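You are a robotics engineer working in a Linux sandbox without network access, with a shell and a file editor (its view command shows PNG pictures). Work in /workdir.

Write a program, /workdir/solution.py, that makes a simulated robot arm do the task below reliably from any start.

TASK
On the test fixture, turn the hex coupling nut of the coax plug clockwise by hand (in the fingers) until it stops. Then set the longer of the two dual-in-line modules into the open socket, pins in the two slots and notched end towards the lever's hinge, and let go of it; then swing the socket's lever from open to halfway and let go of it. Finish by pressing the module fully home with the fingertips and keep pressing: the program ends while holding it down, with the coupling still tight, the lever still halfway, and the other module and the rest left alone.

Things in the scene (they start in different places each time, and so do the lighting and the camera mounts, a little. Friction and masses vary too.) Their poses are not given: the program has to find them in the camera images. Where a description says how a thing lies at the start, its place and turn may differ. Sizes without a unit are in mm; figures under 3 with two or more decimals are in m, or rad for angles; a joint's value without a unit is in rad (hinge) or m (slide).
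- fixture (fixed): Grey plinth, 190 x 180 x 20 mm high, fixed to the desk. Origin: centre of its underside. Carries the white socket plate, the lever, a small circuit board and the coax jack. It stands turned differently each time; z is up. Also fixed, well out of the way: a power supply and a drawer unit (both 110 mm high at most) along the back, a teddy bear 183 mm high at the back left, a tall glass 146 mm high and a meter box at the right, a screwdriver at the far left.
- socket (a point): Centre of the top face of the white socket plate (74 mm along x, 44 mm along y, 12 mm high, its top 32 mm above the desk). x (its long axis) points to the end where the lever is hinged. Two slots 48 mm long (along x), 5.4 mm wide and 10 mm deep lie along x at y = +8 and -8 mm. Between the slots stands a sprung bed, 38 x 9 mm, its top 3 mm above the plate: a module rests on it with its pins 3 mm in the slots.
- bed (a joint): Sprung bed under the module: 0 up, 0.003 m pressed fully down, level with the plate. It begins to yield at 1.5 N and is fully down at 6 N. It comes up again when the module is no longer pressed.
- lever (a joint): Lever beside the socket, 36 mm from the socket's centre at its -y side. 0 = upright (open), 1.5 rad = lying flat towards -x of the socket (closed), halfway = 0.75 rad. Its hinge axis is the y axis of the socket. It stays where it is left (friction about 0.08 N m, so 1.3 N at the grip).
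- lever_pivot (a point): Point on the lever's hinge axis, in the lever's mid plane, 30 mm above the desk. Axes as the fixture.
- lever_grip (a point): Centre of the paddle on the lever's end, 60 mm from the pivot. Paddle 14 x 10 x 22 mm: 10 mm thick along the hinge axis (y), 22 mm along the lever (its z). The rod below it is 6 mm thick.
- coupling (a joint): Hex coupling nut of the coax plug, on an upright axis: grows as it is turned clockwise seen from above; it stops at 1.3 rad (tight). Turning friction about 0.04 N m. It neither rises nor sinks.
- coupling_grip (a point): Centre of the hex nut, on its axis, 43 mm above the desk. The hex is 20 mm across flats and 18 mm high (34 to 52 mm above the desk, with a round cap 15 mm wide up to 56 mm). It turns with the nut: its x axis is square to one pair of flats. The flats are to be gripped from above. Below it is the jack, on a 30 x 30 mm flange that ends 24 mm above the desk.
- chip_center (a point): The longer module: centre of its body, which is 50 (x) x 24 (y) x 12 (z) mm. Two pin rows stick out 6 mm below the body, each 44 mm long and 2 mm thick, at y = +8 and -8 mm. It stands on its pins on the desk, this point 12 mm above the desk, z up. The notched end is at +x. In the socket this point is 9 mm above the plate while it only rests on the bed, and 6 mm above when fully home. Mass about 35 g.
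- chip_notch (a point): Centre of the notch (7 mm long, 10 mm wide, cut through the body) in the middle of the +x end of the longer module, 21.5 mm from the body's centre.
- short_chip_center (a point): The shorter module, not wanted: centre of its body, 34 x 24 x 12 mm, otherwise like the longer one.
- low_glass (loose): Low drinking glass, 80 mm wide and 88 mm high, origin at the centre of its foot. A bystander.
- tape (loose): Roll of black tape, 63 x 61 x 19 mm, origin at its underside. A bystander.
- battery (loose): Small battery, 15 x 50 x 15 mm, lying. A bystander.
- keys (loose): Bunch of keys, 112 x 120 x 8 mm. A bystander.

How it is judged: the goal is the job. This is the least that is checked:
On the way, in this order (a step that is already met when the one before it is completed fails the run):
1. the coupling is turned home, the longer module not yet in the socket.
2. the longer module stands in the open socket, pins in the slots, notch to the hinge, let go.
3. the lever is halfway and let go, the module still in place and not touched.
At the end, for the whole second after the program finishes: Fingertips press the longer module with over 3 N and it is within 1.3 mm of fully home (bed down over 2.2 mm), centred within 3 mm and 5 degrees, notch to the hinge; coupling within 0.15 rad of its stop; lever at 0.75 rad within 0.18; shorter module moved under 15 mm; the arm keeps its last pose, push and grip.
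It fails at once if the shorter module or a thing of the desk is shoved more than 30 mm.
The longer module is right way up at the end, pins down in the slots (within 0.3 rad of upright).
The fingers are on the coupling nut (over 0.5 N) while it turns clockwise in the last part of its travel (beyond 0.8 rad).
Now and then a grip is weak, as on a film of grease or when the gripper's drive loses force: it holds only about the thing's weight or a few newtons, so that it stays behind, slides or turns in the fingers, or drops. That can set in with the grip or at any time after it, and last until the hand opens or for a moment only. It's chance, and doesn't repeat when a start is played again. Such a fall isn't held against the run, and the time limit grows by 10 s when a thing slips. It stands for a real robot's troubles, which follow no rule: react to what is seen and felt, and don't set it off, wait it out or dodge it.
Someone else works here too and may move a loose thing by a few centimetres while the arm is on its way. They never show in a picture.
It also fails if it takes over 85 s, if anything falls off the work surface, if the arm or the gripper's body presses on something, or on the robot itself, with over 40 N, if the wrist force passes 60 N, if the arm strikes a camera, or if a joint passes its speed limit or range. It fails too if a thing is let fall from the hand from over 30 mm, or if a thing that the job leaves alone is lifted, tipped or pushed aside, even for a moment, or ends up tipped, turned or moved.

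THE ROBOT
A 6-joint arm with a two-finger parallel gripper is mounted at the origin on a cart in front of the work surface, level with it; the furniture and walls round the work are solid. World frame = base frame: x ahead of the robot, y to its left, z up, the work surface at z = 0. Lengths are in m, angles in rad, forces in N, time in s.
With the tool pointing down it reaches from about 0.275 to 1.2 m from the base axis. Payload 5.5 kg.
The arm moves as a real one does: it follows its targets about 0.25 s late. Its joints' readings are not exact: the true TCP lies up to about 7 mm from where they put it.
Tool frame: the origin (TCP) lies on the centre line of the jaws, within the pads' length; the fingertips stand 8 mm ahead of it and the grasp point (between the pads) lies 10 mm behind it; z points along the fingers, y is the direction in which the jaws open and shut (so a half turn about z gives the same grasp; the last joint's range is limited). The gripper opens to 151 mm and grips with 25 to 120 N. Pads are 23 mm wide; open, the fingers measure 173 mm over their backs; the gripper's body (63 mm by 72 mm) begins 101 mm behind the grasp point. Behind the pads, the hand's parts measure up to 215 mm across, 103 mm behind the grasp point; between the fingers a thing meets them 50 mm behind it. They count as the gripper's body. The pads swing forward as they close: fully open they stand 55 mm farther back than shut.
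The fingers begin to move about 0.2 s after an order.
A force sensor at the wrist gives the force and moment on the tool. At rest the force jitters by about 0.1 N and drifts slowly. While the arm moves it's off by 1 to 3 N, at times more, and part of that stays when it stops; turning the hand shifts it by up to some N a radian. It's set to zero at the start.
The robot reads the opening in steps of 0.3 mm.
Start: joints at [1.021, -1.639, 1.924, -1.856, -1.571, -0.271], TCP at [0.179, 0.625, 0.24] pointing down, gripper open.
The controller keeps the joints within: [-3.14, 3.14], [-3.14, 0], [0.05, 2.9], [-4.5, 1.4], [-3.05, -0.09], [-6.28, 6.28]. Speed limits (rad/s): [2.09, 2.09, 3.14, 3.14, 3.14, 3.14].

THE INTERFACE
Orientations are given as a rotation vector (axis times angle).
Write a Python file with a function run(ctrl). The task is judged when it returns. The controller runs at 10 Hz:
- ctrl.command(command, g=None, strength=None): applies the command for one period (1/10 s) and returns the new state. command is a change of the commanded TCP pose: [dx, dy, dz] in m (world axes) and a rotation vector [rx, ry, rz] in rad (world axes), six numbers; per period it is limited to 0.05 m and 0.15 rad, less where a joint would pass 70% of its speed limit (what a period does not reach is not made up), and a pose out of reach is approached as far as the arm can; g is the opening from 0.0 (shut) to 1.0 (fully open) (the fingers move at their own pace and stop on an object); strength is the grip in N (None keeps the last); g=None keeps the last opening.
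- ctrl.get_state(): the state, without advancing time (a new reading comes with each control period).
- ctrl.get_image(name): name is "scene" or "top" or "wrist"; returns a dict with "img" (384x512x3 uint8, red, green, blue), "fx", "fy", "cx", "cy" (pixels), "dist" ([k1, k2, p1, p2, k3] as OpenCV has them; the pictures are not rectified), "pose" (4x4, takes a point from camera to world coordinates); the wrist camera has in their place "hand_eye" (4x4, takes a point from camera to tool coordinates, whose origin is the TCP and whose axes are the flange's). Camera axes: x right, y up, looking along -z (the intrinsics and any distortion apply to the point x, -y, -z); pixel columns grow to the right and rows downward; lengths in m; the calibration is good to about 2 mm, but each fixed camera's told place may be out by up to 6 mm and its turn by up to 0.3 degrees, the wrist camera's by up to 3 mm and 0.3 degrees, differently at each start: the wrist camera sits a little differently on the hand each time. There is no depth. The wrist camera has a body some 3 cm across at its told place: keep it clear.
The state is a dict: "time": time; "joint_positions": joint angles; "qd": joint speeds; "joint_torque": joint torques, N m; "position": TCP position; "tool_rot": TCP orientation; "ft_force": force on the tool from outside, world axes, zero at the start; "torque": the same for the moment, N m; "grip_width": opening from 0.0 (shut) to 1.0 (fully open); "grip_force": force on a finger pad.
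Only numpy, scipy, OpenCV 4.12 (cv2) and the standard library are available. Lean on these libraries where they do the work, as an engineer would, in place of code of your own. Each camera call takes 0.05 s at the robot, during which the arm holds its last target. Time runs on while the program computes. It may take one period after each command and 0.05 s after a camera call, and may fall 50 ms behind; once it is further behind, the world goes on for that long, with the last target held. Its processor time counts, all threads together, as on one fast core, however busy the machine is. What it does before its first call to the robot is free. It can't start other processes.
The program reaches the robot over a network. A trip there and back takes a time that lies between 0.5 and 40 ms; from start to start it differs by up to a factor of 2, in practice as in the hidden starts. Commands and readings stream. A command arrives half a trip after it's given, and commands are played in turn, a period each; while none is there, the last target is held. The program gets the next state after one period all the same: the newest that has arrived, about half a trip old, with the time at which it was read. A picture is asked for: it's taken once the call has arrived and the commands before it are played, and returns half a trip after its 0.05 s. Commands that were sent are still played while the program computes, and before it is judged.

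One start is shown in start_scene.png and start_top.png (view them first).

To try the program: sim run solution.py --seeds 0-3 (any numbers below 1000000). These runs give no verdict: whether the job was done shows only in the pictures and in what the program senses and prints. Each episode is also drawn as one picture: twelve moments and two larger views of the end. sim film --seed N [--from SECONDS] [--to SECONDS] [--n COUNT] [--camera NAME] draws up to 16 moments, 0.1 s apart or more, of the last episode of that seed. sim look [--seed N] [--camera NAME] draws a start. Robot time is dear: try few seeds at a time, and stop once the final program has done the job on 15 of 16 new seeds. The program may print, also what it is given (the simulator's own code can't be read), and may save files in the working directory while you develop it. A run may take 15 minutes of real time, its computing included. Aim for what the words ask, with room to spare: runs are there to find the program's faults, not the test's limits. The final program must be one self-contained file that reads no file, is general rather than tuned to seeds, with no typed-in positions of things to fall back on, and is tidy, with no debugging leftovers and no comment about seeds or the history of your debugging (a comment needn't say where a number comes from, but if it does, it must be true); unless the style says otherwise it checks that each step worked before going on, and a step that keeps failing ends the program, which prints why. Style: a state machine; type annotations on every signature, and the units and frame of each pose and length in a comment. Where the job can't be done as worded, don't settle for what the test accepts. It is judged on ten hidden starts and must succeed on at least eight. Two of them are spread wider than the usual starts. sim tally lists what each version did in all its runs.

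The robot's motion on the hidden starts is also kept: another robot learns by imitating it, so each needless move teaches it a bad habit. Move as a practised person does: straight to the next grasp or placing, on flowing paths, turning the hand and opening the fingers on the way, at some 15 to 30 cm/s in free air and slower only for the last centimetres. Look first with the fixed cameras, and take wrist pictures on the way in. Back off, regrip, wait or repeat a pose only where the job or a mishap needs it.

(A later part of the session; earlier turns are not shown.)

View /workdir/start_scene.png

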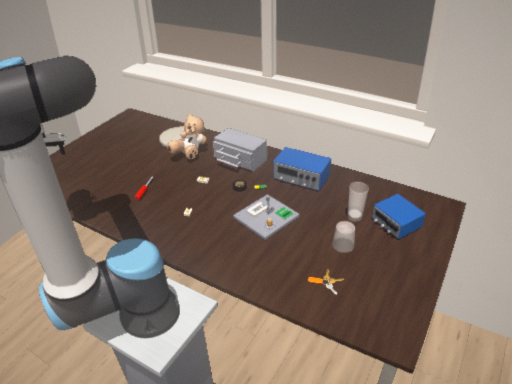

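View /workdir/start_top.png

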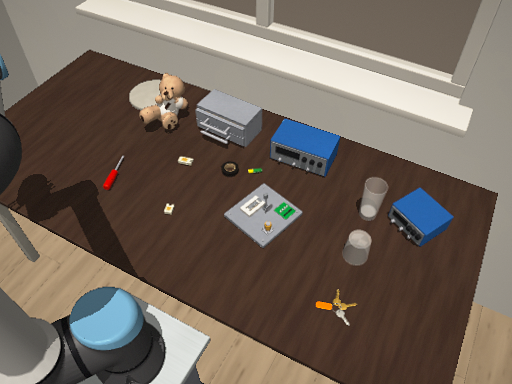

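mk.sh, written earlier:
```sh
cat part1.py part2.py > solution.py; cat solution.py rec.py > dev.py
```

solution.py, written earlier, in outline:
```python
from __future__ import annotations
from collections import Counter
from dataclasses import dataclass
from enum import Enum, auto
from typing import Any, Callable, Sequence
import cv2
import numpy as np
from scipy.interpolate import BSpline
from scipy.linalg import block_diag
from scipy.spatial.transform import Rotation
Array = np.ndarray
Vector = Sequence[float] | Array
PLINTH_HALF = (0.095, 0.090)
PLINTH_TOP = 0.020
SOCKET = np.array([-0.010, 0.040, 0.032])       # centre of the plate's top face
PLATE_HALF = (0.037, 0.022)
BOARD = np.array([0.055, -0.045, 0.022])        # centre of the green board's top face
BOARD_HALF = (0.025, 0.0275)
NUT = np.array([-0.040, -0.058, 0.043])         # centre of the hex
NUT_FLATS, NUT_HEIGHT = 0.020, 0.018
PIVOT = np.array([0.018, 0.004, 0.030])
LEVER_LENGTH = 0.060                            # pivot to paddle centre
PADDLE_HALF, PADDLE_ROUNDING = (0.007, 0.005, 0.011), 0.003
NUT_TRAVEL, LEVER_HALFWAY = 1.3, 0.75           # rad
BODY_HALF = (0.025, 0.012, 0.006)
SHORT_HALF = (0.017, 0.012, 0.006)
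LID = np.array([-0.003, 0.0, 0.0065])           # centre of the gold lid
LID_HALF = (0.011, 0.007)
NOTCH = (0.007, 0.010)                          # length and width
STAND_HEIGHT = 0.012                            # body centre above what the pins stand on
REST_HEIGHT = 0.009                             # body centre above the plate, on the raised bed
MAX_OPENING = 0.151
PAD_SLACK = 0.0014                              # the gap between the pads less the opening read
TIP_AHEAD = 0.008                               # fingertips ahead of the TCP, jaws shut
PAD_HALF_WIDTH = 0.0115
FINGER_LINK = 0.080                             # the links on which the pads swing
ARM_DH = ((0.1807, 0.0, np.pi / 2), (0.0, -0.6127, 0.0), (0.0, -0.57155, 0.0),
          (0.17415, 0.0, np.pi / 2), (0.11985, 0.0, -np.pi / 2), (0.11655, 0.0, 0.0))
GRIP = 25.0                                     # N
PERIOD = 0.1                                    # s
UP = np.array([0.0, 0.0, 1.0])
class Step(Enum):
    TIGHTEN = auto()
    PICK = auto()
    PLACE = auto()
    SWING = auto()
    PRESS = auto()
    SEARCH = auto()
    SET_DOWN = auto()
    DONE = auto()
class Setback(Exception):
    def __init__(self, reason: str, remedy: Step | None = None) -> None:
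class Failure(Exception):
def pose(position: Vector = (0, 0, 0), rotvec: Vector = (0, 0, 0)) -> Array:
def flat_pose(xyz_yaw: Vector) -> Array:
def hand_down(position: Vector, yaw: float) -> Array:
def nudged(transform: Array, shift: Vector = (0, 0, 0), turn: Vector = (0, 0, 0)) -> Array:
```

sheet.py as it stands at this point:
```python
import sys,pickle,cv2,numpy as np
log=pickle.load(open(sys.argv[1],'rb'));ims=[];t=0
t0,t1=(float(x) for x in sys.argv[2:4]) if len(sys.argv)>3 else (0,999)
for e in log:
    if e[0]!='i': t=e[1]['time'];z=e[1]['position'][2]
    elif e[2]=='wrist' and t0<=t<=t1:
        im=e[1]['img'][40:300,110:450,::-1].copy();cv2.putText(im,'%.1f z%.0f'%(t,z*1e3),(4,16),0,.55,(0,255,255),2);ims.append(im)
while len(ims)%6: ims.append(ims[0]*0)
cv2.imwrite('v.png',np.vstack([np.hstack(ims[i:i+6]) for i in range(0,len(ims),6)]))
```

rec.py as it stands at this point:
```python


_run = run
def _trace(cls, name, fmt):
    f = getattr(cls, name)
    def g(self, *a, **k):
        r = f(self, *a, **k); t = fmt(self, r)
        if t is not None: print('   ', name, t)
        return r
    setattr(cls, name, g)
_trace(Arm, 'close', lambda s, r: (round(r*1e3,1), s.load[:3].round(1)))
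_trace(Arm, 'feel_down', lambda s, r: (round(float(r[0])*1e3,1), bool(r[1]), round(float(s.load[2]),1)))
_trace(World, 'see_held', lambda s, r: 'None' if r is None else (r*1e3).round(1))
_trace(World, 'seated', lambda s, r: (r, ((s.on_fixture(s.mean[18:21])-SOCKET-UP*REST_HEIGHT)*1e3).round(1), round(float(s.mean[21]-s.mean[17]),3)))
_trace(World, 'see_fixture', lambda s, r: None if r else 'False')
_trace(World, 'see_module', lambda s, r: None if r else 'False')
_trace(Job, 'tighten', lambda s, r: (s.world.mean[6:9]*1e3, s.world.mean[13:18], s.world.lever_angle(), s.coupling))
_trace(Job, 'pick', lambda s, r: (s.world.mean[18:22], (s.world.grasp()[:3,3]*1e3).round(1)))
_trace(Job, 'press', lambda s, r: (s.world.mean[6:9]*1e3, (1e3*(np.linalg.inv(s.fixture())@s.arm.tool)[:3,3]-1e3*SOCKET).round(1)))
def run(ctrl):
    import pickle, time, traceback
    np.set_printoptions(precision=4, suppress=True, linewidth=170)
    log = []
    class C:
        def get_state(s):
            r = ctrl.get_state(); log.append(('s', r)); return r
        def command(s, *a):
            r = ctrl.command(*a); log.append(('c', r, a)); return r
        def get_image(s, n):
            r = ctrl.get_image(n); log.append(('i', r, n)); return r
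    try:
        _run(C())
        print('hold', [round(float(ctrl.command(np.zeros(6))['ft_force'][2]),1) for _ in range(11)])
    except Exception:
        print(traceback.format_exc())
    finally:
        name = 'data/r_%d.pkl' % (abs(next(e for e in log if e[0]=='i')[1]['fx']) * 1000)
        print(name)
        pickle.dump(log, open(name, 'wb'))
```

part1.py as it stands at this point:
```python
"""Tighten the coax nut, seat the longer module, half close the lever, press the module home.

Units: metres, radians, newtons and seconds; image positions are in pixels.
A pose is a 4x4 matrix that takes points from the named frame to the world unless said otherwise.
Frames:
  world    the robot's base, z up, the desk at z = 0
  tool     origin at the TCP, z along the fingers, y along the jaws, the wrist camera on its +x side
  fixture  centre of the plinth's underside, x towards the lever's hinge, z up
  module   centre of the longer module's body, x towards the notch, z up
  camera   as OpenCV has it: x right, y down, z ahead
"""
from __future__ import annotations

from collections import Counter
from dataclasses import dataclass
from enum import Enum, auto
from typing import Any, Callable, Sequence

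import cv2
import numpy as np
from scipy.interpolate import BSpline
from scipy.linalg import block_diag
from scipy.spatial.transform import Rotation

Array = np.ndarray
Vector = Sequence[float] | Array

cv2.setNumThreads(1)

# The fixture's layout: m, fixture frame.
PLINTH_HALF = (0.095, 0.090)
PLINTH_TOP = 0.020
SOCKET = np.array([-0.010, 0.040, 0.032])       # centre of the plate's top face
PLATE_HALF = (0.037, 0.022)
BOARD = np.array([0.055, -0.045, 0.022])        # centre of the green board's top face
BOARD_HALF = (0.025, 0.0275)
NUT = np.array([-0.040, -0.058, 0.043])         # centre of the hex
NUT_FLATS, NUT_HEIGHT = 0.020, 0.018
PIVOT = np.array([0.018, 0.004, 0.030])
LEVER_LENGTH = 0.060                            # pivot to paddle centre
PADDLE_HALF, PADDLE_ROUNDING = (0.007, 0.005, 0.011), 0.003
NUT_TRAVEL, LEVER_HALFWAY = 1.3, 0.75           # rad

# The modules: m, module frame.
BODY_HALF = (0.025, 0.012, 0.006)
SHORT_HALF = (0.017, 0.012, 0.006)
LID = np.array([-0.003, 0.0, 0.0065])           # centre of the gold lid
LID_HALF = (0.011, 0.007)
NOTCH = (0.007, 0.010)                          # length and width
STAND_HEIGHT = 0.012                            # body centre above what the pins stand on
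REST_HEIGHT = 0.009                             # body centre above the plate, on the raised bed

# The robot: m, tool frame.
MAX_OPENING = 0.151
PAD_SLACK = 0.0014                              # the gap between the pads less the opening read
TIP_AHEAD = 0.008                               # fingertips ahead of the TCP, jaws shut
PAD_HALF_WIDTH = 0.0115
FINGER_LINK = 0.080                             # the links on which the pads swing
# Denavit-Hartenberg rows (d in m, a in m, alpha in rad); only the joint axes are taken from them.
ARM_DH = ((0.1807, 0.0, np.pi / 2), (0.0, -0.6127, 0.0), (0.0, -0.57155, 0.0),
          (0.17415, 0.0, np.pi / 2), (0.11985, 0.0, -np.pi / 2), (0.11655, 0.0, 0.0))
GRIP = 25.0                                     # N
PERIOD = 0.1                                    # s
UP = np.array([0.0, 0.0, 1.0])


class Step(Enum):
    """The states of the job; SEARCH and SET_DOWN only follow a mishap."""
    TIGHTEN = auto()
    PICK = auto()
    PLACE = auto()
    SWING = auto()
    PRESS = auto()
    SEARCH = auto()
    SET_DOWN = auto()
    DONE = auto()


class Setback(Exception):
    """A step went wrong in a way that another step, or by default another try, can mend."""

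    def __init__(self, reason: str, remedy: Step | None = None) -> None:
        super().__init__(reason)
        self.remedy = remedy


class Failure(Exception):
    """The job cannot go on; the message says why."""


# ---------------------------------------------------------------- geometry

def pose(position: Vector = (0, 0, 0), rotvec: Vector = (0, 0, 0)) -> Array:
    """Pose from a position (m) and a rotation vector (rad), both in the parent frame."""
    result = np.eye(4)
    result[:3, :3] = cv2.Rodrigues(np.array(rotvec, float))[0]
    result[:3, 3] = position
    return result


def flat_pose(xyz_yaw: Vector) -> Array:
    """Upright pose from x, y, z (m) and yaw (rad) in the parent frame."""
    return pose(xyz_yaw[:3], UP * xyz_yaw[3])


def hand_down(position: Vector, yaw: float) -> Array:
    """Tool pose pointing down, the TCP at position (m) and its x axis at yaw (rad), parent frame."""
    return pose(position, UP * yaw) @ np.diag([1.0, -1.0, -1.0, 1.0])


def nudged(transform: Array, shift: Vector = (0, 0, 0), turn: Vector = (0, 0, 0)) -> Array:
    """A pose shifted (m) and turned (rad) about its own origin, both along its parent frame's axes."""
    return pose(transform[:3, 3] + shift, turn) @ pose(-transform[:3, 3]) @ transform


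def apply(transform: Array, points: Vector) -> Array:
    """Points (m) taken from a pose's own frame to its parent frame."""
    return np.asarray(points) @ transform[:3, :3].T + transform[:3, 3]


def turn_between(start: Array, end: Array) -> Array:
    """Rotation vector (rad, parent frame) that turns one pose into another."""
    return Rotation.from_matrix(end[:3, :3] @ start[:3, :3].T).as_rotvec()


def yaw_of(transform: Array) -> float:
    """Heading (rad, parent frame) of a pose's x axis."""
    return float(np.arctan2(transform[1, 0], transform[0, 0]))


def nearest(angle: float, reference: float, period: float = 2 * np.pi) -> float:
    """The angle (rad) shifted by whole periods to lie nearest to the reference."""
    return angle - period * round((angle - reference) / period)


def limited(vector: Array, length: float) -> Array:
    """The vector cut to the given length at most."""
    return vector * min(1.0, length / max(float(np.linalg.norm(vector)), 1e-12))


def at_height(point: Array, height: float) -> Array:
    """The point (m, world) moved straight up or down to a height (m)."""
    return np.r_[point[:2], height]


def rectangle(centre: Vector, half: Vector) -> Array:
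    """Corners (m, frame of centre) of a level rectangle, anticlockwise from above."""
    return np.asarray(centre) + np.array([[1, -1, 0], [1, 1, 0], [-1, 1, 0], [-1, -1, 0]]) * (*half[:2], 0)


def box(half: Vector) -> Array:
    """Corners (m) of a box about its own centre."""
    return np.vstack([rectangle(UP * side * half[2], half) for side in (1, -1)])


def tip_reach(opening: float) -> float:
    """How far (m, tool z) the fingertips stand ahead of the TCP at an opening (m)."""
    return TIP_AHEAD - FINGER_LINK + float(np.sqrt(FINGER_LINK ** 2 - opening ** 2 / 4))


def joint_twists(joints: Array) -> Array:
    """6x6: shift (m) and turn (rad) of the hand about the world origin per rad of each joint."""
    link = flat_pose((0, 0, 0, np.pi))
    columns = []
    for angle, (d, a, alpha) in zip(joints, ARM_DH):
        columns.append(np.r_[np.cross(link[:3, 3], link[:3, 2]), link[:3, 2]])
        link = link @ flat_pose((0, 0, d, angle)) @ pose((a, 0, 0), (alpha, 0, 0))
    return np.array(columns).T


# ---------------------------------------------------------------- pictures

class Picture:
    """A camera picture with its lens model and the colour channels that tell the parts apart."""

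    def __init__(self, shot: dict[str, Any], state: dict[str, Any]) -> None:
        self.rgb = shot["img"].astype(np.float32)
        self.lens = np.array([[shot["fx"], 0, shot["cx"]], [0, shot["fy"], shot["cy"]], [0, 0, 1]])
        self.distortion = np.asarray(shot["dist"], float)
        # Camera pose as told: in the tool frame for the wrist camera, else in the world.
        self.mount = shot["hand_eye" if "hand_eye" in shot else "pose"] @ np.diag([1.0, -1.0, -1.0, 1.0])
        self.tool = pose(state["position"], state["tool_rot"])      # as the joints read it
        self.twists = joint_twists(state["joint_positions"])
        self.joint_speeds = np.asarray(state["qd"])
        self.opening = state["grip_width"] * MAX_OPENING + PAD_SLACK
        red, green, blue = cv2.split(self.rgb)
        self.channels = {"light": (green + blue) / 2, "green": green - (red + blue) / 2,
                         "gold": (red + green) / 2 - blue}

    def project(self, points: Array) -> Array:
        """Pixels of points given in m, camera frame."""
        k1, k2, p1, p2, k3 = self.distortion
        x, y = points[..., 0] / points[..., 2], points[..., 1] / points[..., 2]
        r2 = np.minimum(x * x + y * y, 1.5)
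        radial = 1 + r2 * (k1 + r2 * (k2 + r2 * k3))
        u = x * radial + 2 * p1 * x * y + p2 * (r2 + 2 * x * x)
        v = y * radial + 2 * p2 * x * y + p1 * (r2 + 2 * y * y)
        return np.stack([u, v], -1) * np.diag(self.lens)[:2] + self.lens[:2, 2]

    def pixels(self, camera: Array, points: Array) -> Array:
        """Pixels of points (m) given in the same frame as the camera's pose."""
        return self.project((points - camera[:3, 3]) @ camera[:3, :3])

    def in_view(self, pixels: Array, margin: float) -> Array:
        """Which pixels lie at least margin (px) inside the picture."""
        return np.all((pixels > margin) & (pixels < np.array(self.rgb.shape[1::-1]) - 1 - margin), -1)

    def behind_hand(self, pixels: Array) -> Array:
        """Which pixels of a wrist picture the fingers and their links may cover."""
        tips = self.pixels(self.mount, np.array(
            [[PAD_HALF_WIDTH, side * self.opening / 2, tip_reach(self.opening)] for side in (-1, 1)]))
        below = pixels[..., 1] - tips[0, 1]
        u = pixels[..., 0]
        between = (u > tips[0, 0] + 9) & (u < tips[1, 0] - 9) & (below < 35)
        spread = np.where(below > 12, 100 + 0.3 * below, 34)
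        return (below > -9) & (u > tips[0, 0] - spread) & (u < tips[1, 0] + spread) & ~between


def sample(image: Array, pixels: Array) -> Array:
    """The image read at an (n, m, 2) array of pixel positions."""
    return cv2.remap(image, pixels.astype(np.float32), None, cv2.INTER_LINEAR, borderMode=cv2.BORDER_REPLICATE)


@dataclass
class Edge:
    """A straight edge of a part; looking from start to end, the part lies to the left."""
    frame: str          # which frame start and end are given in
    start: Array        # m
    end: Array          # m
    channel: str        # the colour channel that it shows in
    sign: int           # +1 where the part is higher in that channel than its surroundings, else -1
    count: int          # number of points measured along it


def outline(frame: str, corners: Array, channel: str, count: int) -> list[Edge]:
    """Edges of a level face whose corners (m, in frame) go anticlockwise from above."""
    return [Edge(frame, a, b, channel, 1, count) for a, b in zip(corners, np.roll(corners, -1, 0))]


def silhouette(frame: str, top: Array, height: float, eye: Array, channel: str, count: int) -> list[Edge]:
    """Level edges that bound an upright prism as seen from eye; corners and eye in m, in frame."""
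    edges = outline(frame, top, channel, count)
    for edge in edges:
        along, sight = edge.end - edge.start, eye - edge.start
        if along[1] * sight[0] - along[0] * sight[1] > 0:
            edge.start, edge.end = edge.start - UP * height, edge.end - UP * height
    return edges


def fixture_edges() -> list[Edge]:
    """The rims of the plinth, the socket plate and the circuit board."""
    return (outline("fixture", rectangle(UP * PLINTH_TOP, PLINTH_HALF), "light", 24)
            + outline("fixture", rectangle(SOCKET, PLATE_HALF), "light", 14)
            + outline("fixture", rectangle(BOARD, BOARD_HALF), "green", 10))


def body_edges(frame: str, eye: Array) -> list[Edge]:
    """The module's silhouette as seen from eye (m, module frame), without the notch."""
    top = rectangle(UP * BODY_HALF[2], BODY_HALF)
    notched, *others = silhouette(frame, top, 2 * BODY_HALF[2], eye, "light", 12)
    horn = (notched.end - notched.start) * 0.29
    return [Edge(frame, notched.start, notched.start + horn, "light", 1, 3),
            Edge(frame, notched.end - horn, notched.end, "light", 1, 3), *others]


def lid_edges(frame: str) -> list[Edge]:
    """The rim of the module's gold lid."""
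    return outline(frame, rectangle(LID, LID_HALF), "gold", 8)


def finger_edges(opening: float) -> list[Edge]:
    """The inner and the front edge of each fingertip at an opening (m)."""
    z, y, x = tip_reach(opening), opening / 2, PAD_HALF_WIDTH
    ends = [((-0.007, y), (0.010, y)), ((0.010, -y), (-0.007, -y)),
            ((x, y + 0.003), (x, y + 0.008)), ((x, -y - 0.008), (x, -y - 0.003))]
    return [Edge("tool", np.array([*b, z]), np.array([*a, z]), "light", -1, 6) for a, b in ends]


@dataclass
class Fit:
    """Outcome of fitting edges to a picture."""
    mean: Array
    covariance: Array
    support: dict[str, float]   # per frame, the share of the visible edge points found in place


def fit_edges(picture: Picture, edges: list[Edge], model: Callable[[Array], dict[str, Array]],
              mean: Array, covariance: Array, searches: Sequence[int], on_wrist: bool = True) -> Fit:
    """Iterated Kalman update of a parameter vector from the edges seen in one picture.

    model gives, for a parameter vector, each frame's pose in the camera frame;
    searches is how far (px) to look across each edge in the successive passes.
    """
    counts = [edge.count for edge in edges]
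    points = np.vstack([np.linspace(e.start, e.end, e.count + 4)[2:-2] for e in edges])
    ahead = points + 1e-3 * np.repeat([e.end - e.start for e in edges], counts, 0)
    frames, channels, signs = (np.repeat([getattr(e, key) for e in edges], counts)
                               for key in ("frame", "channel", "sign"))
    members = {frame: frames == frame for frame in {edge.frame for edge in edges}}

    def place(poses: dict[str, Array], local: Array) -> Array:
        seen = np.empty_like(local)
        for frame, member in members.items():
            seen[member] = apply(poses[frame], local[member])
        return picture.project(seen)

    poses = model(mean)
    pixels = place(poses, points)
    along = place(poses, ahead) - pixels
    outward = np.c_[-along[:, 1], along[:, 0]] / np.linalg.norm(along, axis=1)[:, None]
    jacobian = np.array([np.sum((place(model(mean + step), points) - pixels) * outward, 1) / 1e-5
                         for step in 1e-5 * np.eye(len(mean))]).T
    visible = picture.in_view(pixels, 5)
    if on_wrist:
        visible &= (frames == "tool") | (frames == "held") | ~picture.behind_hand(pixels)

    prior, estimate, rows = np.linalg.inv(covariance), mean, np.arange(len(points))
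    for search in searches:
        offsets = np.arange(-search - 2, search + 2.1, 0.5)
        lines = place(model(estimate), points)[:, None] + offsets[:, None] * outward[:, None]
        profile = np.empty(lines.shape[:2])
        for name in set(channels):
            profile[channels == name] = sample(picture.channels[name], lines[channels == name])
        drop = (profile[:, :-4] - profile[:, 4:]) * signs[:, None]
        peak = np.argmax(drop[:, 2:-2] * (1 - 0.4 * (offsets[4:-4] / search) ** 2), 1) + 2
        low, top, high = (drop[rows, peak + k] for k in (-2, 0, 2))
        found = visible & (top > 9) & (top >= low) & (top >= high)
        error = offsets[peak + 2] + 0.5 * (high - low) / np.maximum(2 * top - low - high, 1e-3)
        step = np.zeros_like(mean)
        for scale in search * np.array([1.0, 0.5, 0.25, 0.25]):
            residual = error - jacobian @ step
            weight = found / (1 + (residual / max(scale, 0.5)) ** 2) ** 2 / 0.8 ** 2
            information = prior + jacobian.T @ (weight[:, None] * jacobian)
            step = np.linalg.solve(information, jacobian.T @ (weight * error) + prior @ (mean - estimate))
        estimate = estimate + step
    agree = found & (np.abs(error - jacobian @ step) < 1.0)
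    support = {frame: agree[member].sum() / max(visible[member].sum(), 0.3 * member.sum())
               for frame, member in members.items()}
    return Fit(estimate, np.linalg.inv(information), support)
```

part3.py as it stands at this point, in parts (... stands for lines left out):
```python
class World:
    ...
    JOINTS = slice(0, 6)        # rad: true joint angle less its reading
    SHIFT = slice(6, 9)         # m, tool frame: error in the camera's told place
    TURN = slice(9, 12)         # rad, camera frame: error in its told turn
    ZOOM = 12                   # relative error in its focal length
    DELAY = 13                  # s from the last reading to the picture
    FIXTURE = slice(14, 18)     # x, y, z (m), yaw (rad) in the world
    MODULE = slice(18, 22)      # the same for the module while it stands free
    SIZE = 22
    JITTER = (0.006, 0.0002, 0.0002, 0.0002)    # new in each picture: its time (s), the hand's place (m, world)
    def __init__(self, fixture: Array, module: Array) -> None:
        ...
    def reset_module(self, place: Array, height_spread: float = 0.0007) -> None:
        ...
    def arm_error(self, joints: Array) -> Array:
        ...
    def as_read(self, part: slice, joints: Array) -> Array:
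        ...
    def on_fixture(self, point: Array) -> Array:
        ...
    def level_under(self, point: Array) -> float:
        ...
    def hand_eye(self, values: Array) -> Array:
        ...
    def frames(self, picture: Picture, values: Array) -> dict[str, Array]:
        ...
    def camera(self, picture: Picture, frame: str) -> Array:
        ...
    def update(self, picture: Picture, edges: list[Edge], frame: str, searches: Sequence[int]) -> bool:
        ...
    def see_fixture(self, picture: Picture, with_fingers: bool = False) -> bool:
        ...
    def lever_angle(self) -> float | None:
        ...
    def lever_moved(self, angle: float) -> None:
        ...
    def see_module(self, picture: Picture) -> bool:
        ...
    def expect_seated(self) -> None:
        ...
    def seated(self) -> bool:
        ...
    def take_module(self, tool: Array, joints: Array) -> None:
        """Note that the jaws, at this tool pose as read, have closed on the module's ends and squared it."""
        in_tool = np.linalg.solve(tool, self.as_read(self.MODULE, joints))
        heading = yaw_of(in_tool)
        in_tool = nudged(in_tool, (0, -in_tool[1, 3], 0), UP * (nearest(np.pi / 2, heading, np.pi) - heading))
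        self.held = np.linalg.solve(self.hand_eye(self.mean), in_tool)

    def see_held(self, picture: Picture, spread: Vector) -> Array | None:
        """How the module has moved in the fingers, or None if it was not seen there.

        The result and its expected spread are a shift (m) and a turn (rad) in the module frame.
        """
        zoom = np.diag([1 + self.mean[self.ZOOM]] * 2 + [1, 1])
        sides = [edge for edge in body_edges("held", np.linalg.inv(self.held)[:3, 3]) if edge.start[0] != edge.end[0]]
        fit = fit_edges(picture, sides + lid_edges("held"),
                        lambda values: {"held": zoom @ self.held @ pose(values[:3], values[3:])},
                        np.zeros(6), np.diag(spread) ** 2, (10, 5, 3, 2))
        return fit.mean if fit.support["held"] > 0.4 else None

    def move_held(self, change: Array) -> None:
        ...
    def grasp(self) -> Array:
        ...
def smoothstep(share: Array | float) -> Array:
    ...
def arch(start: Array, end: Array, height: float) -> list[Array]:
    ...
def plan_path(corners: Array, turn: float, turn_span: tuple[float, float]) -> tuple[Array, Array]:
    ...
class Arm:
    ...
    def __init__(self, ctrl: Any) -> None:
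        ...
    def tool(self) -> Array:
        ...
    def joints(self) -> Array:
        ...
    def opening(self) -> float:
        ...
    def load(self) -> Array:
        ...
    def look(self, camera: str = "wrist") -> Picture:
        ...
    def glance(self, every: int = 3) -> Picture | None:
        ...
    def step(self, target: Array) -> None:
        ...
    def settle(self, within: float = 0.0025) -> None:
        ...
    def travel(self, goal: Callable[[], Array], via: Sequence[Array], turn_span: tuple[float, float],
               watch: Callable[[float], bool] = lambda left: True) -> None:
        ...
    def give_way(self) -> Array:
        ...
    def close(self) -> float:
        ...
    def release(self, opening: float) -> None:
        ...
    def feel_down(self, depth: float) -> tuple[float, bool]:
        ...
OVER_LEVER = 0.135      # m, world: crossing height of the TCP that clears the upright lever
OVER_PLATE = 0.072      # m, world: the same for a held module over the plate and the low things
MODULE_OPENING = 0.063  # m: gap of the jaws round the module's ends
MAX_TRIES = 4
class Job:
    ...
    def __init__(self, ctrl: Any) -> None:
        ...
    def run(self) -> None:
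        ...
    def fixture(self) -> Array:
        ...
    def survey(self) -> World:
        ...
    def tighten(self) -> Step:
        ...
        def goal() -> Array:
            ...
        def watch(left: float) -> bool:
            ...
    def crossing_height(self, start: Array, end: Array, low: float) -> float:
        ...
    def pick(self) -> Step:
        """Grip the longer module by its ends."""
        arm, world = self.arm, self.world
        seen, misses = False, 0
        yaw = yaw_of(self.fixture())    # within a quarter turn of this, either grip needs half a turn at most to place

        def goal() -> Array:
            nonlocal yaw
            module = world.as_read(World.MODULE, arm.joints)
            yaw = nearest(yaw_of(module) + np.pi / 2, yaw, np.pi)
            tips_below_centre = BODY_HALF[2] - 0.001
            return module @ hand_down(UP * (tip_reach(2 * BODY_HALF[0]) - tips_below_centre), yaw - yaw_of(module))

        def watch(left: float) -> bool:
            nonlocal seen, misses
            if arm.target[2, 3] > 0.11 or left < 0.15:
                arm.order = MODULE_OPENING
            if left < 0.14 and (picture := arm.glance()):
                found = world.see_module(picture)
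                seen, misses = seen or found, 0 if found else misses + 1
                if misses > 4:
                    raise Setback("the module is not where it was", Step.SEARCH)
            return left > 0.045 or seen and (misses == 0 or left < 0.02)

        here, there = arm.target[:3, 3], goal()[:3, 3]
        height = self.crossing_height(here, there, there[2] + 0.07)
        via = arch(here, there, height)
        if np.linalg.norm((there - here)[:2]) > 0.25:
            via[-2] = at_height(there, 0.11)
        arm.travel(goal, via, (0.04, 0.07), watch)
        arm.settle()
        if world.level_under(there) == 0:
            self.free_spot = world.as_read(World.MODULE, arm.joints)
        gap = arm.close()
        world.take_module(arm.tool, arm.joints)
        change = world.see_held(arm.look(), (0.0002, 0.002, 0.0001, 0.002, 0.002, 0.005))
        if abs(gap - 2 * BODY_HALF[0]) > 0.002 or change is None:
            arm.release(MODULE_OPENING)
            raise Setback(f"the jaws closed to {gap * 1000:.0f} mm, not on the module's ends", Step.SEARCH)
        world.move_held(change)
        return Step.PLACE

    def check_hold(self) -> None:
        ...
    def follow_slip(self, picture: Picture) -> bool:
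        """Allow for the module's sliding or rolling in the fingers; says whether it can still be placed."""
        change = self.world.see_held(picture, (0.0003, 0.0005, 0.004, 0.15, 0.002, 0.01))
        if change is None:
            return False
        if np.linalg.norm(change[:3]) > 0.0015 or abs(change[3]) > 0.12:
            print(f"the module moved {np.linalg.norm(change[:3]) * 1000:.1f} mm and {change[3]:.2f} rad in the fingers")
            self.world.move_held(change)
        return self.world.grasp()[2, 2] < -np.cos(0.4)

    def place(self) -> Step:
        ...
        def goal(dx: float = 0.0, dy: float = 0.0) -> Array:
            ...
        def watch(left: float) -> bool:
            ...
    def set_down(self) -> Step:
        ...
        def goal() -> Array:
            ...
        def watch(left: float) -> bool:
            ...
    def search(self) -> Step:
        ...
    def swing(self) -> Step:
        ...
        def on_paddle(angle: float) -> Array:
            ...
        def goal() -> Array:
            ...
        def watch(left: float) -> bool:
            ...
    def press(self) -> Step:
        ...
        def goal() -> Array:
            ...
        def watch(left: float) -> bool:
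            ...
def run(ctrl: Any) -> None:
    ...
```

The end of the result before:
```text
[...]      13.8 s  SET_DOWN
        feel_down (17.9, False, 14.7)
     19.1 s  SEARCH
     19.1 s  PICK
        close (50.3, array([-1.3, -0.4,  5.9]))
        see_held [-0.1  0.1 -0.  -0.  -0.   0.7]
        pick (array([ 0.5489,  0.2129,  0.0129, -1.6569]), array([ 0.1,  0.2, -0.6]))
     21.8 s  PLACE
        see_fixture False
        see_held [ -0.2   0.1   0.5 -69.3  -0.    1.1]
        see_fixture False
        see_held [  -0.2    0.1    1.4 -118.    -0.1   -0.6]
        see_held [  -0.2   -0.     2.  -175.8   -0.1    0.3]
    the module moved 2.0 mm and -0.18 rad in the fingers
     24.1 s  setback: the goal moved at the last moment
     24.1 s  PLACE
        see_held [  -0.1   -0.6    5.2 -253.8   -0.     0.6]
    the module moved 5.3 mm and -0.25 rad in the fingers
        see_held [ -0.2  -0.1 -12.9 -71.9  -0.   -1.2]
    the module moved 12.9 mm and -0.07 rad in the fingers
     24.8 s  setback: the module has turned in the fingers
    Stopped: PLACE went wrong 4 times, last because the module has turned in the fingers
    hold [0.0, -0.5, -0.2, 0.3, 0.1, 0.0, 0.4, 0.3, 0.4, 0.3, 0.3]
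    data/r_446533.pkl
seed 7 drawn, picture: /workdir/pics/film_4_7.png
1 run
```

```bash
cd /workdir; mv data/r_446533.pkl data/a7.pkl; sed -i "s/abs(next(e for e in log if e\[0\]=='i')\[1\]\['fx'\]) \* 1000/abs(next(e for e in log if e[0]=='i')[1]['pose'][0,3]) * 1e6/" rec.py; python3 - <<'E'
import pickle,cv2,numpy as np
log=pickle.load(open('data/a7.pkl','rb'));ims=[]
for e in log:
    if e[0]!='i': t=e[1]['time'];z=e[1]['position'][2]
    elif e[2]=='wrist' and 10.6<=t<=14:
        im=cv2.resize(e[1]['img'][150:270,210:360,::-1],None,fx=4,fy=4,interpolation=cv2.INTER_CUBIC);cv2.putText(im,'%.1f z%.0f'%(t,z*1e3),(4,16),0,.55,(0,255,255),2);ims.append(im)
cv2.imwrite('v.png',np.vstack([np.hstack(ims[:3]),np.hstack(ims[3:6])]))
E
```

View /workdir/v.png

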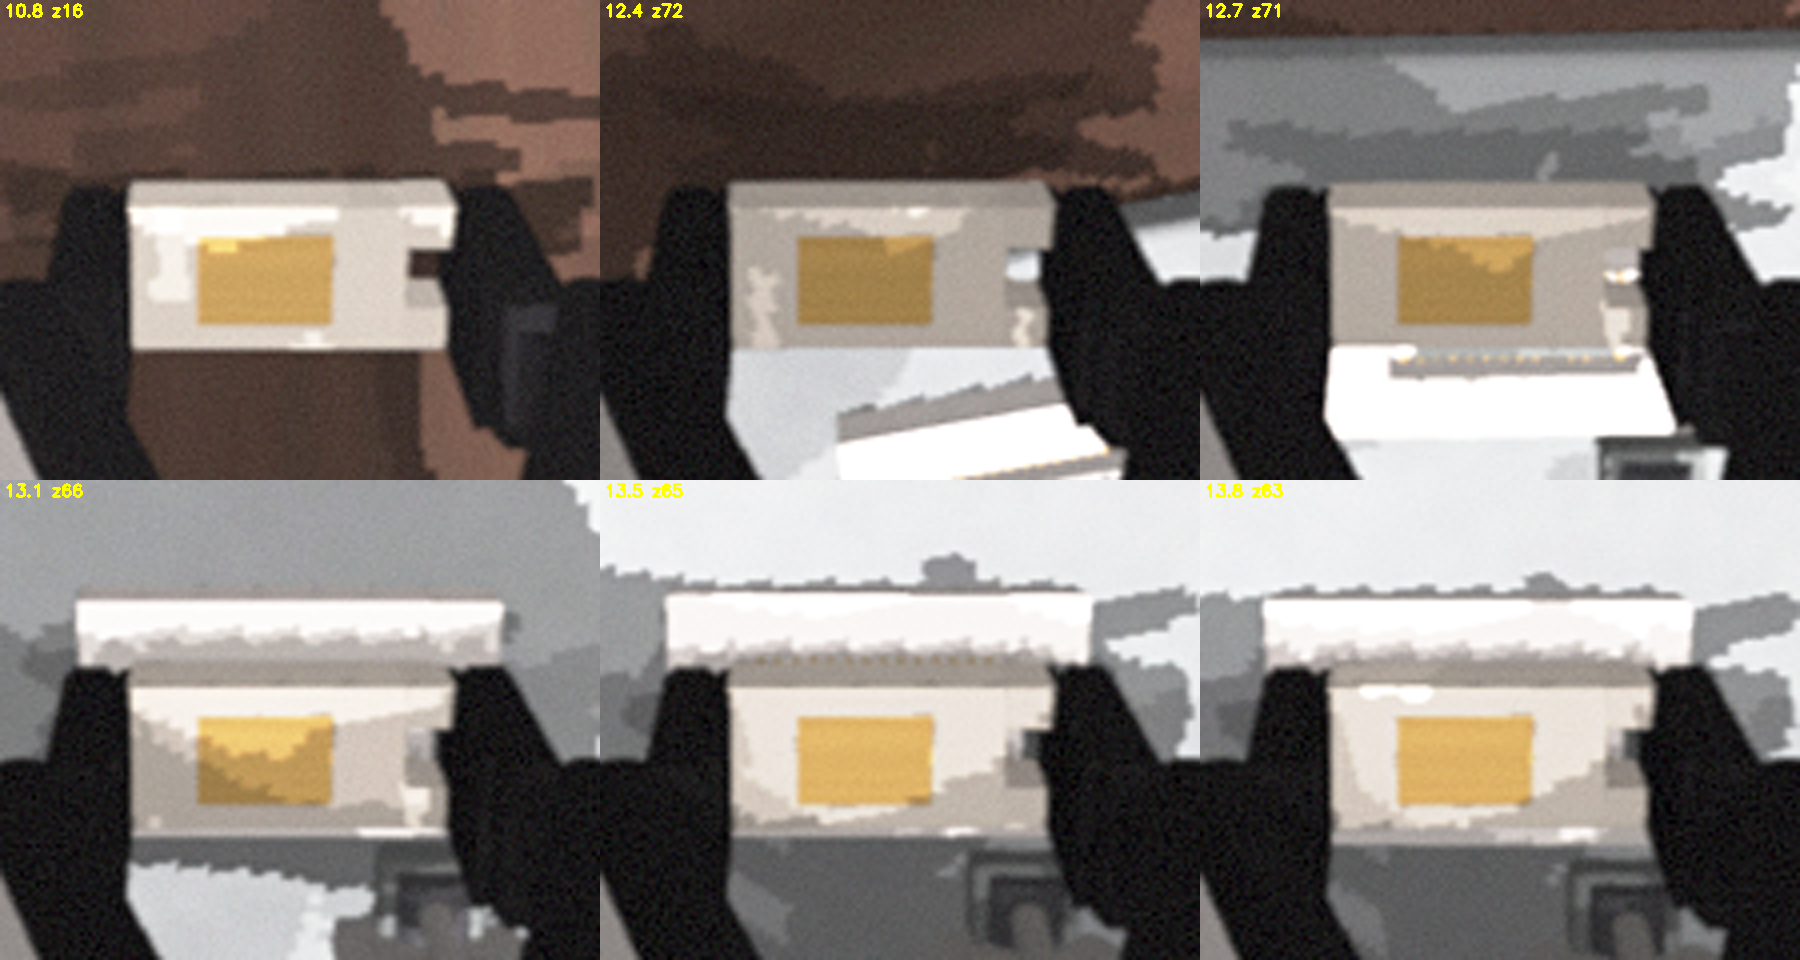

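```bash
cd /workdir; cat > replay.py <<'E'
from solution import *
import pickle
np.set_printoptions(precision=2,suppress=True,linewidth=170)
def pics(f):
    out=[]
    for e in pickle.load(open(f,'rb')):
        if e[0]!='i': s=e[1]
        else: p=Picture(e[1],s);p.t=s['time'];p.name=e[2];p.s=s;out.append(p)
    return out
def world(P):
    fx=max(map(find_fixture,P[:2]),key=lambda f:f[0])[1];return World(fx,find_module_on_desk(P[:2],flat_pose(fx)))
E
cat > t2.py <<'E'
from replay import *
import sys
P=pics(sys.argv[1]);w=world(P)
for p in P[2:]:
    if p.name!='wrist': continue
    if p.t<7: w.see_fixture(p,True)
    elif np.linalg.norm(p.tool[:2,3]-w.mean[18:20])<.06 and w.see_module(p):
        M=w.frames(p,np.r_[w.mean,0,0,0,0])['module'];E=body_edges('held',np.linalg.inv(M)[:3,3])
        f=fit_edges(p,E,lambda v:{'held':M@np.diag([1+v[3]/.025,1+v[4]/.012,1,1])@pose((v[0],v[1],0),(0,0,v[2]))},np.zeros(5),np.diag([.002,.002,.02,.001,.001])**2,(3,2))
        g=fit_edges(p,lid_edges('held'),lambda v:{'held':M@pose(LID+(v[0],v[1],0),(0,0,v[2]))@np.diag([1+v[3]/LID_HALF[0],1+v[4]/LID_HALF[1],1,1])@pose(-LID)},np.zeros(5),np.diag([.002,.002,.02,.002,.002])**2,(3,2))
        print(round(p.t,1),np.linalg.inv(M)[:3,3]*1e3,f.mean*1e3,(g.mean-f.mean*[1,1,1,0,0])*1e3,round(g.support['held'],2))
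E
python3 t2.py data/a7.pkl
```

```text
9.1 [  8.91  96.01 305.74] [ 0.49 -0.03  0.42  0.4   0.03] [-1.05 -0.01 -0.75 -0.65  0.52] 1.0
9.5 [-13.86  95.66 278.47] [ 0.36  0.01 -4.28  0.28  0.09] [-1.02  0.19  2.67 -0.64  0.33] 1.0
9.8 [-15.09  95.5  242.66] [ 0.49  0.   -2.28  0.31 -0.05] [-1.08  0.17  4.06 -0.51  0.55] 1.0
10.8 [-14.22  95.02 216.12] [ 0.14  0.14 -0.93 -0.09 -0.01] [-1.03  0.16  3.94 -0.54  0.46] 1.0
19.5 [-14.79 -29.88 245.53] [ 0.33  0.06 -1.59  0.55  0.05] [-1.13 -0.63  1.13 -0.82  0.34] 1.0
19.8 [-16.34  -3.44 276.58] [ 0.27 -0.25 -0.27  0.53  0.43] [-0.97  0.03 -1.7  -0.85  0.35] 1.0
20.2 [-16.14  64.25 288.53] [ 0.16 -0.16 -0.92  0.18 -0.04] [-0.93  0.05 -1.35 -0.65  0.37] 1.0
20.6 [-14.73  93.17 261.9 ] [ 0.23 -0.02 -0.95  0.24 -0.  ] [-0.97  0.16  2.61 -0.66  0.4 ] 1.0
20.9 [-14.68  95.28 232.72] [ 0.37  0.01 -3.07  0.23 -0.01] [-1.07  0.2   4.67 -0.61  0.5 ] 1.0
21.8 [-14.41  95.21 215.77] [-0.01  0.19  1.47 -0.19 -0.08] [-0.97  0.2   1.29 -0.57  0.42] 1.0
```

```bash
cd /workdir; python3 - <<'E'
s=open('part1.py').read()
s=s.replace("LID = np.array([-0.003, 0.0, 0.0065])","LID = np.array([-0.004, 0.0, 0.0061])").replace("LID_HALF = (0.011, 0.007)","LID_HALF = (0.0104, 0.0074)")
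s=s.replace('''        red, green, blue =''','''        self.holding = state["grip_force"] > 1.0
        red, green, blue =''')
s=s.replace("& (below < 35)\n","& (below < 35) & (not self.holding)\n").replace("the fingers and their links may cover","the fingers, their links and what they hold may cover")
open('part1.py','w').write(s)
s=open('part3.py').read()
s=s.replace('''    def see_held(self, picture: Picture, spread: Vector) -> Array | None:''','''    def see_held(self, picture: Picture, spread: Vector, over_desk: bool) -> Array | None:''')
s=s.replace('''are a shift (m) and a turn (rad) in the module frame.
''','''are a shift (m) and a turn (rad) in the module frame.
        The body's sides stand out against the desk only; elsewhere the lid has to do.
''')
s=s.replace('''        sides = [edge for edge in body_edges("held", np.linalg.inv(self.held)[:3, 3]) if edge.start[0] != edge.end[0]]
''','''        sides = [edge for edge in body_edges("held", np.linalg.inv(self.held)[:3, 3])
                 if over_desk and edge.start[0] != edge.end[0]]
''').replace('fit.support["held"] > 0.4','fit.support["held"] > 0.45')
s=s.replace("(0.0002, 0.002, 0.0001, 0.002, 0.002, 0.005))","(0.0002, 0.002, 0.0001, 0.002, 0.002, 0.005), on_desk)")
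s=s.replace("        if world.level_under(there) == 0:\n","        on_desk = world.level_under(there) == 0\n        if on_desk:\n")
s=s.replace("(0.0003, 0.0005, 0.004, 0.15, 0.002, 0.01))","(0.0003, 0.0003, 0.004, 0.1, 0.002, 0.01), over_desk=False)")
s=s.replace('''        if np.linalg.norm(change[:3]) > 0.0015 or abs(change[3]) > 0.12:
''','''        sight = self.world.held[2, :3]     # the camera's axis in the module frame; along it the lid tells little
        lid_shift = change[:3] + np.cross(change[3:], LID)
        if np.linalg.norm(np.cross(lid_shift, sight)) > 0.0005:
''')
open('part3.py','w').write(s)
E
sh mk.sh; sim run dev.py --seeds 7;  sim run dev.py --seeds 25
```

```text
seed 7: ran (30.41 s, 0.18 s of it while the program computed)
  peaks (forces smoothed over 0.04 s; joint_speed as a share of its limit): {'wrist_N': 13.3, 'joint_speed': 0.47}
  printed:
      0.0 s  TIGHTEN
        close (19.8, array([-2.2,  0.9,  8.7]))
        tighten (array([-0.3222,  1.0096, -1.5142]), array([ 0.0094,  0.5524,  0.0118,  0.    , -0.1891]), 0.06499999999999997, 1.3)
      7.2 s  PICK
        close (50.3, array([-1.3,  0. ,  7.1]))
        see_held [-0.1  0.3 -0.   0.   0.   1.1]
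        pick (array([ 0.5374,  0.2138,  0.0126, -1.6604]), array([ 0.1,  0. , -0.6]))
     10.8 s  PLACE
     11.2 s  setback: the module slipped out of the fingers
     11.2 s  SEARCH
     12.9 s  PICK
        close (50.3, array([-1.5, -0.1,  5.2]))
        see_held [-0.1  0.2 -0.  -0.  -0.1  0.5]
        pick (array([ 0.5373,  0.2139,  0.0124, -1.6373]), array([ 0.1,  0.2, -0.6]))
     15.5 s  PLACE
        see_fixture False
        see_held [ -0.1  -0.    0.2 -18.8   0.    1.4]
        see_fixture False
        see_held [ -0.1  -0.    0.2 -19.   -0.    1. ]
        see_held [ -0.1  -0.    0.1 -16.4  -0.    0.9]
        feel_down (43.3, True, 3.1)
     19.5 s  SWING
        seated (True, array([ 0. , -0.2,  0.4]), 0.005)
        seated (True, array([-0. , -0.1,  0.6]), 0.004)
        seated (True, array([-0.1,  0. ,  0.8]), 0.005)
        close (9.8, array([-2.4, -0.5,  6.5]))
     24.1 s  PRESS
        feel_down (58.0, True, 3.4)
    holding the module home with 11 N; lever at 0.68 rad
        press (array([-0.5661,  0.6804, -1.6469]), array([ 0.5, -0. , 21.5]))
    hold [11.1, 11.3, 11.7, 11.6, 11.7, 11.6, 11.5, 11.7, 11.7, 11.6, 11.6]
    data/r_181778.pkl
seed 7 drawn, picture: /workdir/pics/film_5_7.png
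1 run
seed 25: ran (28.82 s, 0.08 s of it while the program computed)
  peaks (forces smoothed over 0.04 s; joint_speed as a share of its limit): {'wrist_N': 16.81, 'joint_speed': 0.41}
  printed:
      0.0 s  TIGHTEN
        close (20.1, array([-4.2,  3.8,  9.5]))
        tighten (array([-0.4346,  1.3148,  0.1895]), array([ 0.0196,  0.6167, -0.2945,  0.0001, -0.0956]), 0.06499999999999997, 1.3)
      8.4 s  PICK
        close (50.3, array([-3.5, -0.5,  8.7]))
        see_held [-0.1 -0.4 -0.   0.1 -0.   0.6]
        pick (array([ 0.525 ,  0.2683,  0.0127, -0.4328]), array([ 0.1,  0.6, -0.6]))
     13.3 s  PLACE
        see_fixture False
        see_held [-0.3 -0.   0.  18.8 -0.1  1.6]
        see_fixture False
        see_held [ -0.2  -0.    0.2 -12.8  -0.1  -0. ]
        see_held [-0.2 -0.   0.1 -5.1 -0.1 -0.3]
        feel_down (42.2, True, 3.3)
     18.0 s  SWING
        seated (True, array([-0.2, -0.2,  0.2]), -0.002)
        seated (True, array([-0.3, -0.1,  0.5]), -0.002)
        seated (True, array([-0.3,  0.1,  0.9]), -0.001)
        close (9.8, array([-1.3,  2.3,  6.1]))
     22.7 s  PRESS
        feel_down (58.7, True, 2.9)
    holding the module home with 13 N; lever at 0.67 rad
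        press (array([ 0.3284,  0.5592, -1.2013]), array([ 0.4, -0.3, 22.2]))
    hold [13.1, 13.4, 13.5, 13.5, 13.6, 13.5, 13.4, 13.6, 13.5, 13.5, 13.5]
    data/r_201071.pkl
seed 25 drawn, picture: /workdir/pics/film_6_25.png
1 run
```

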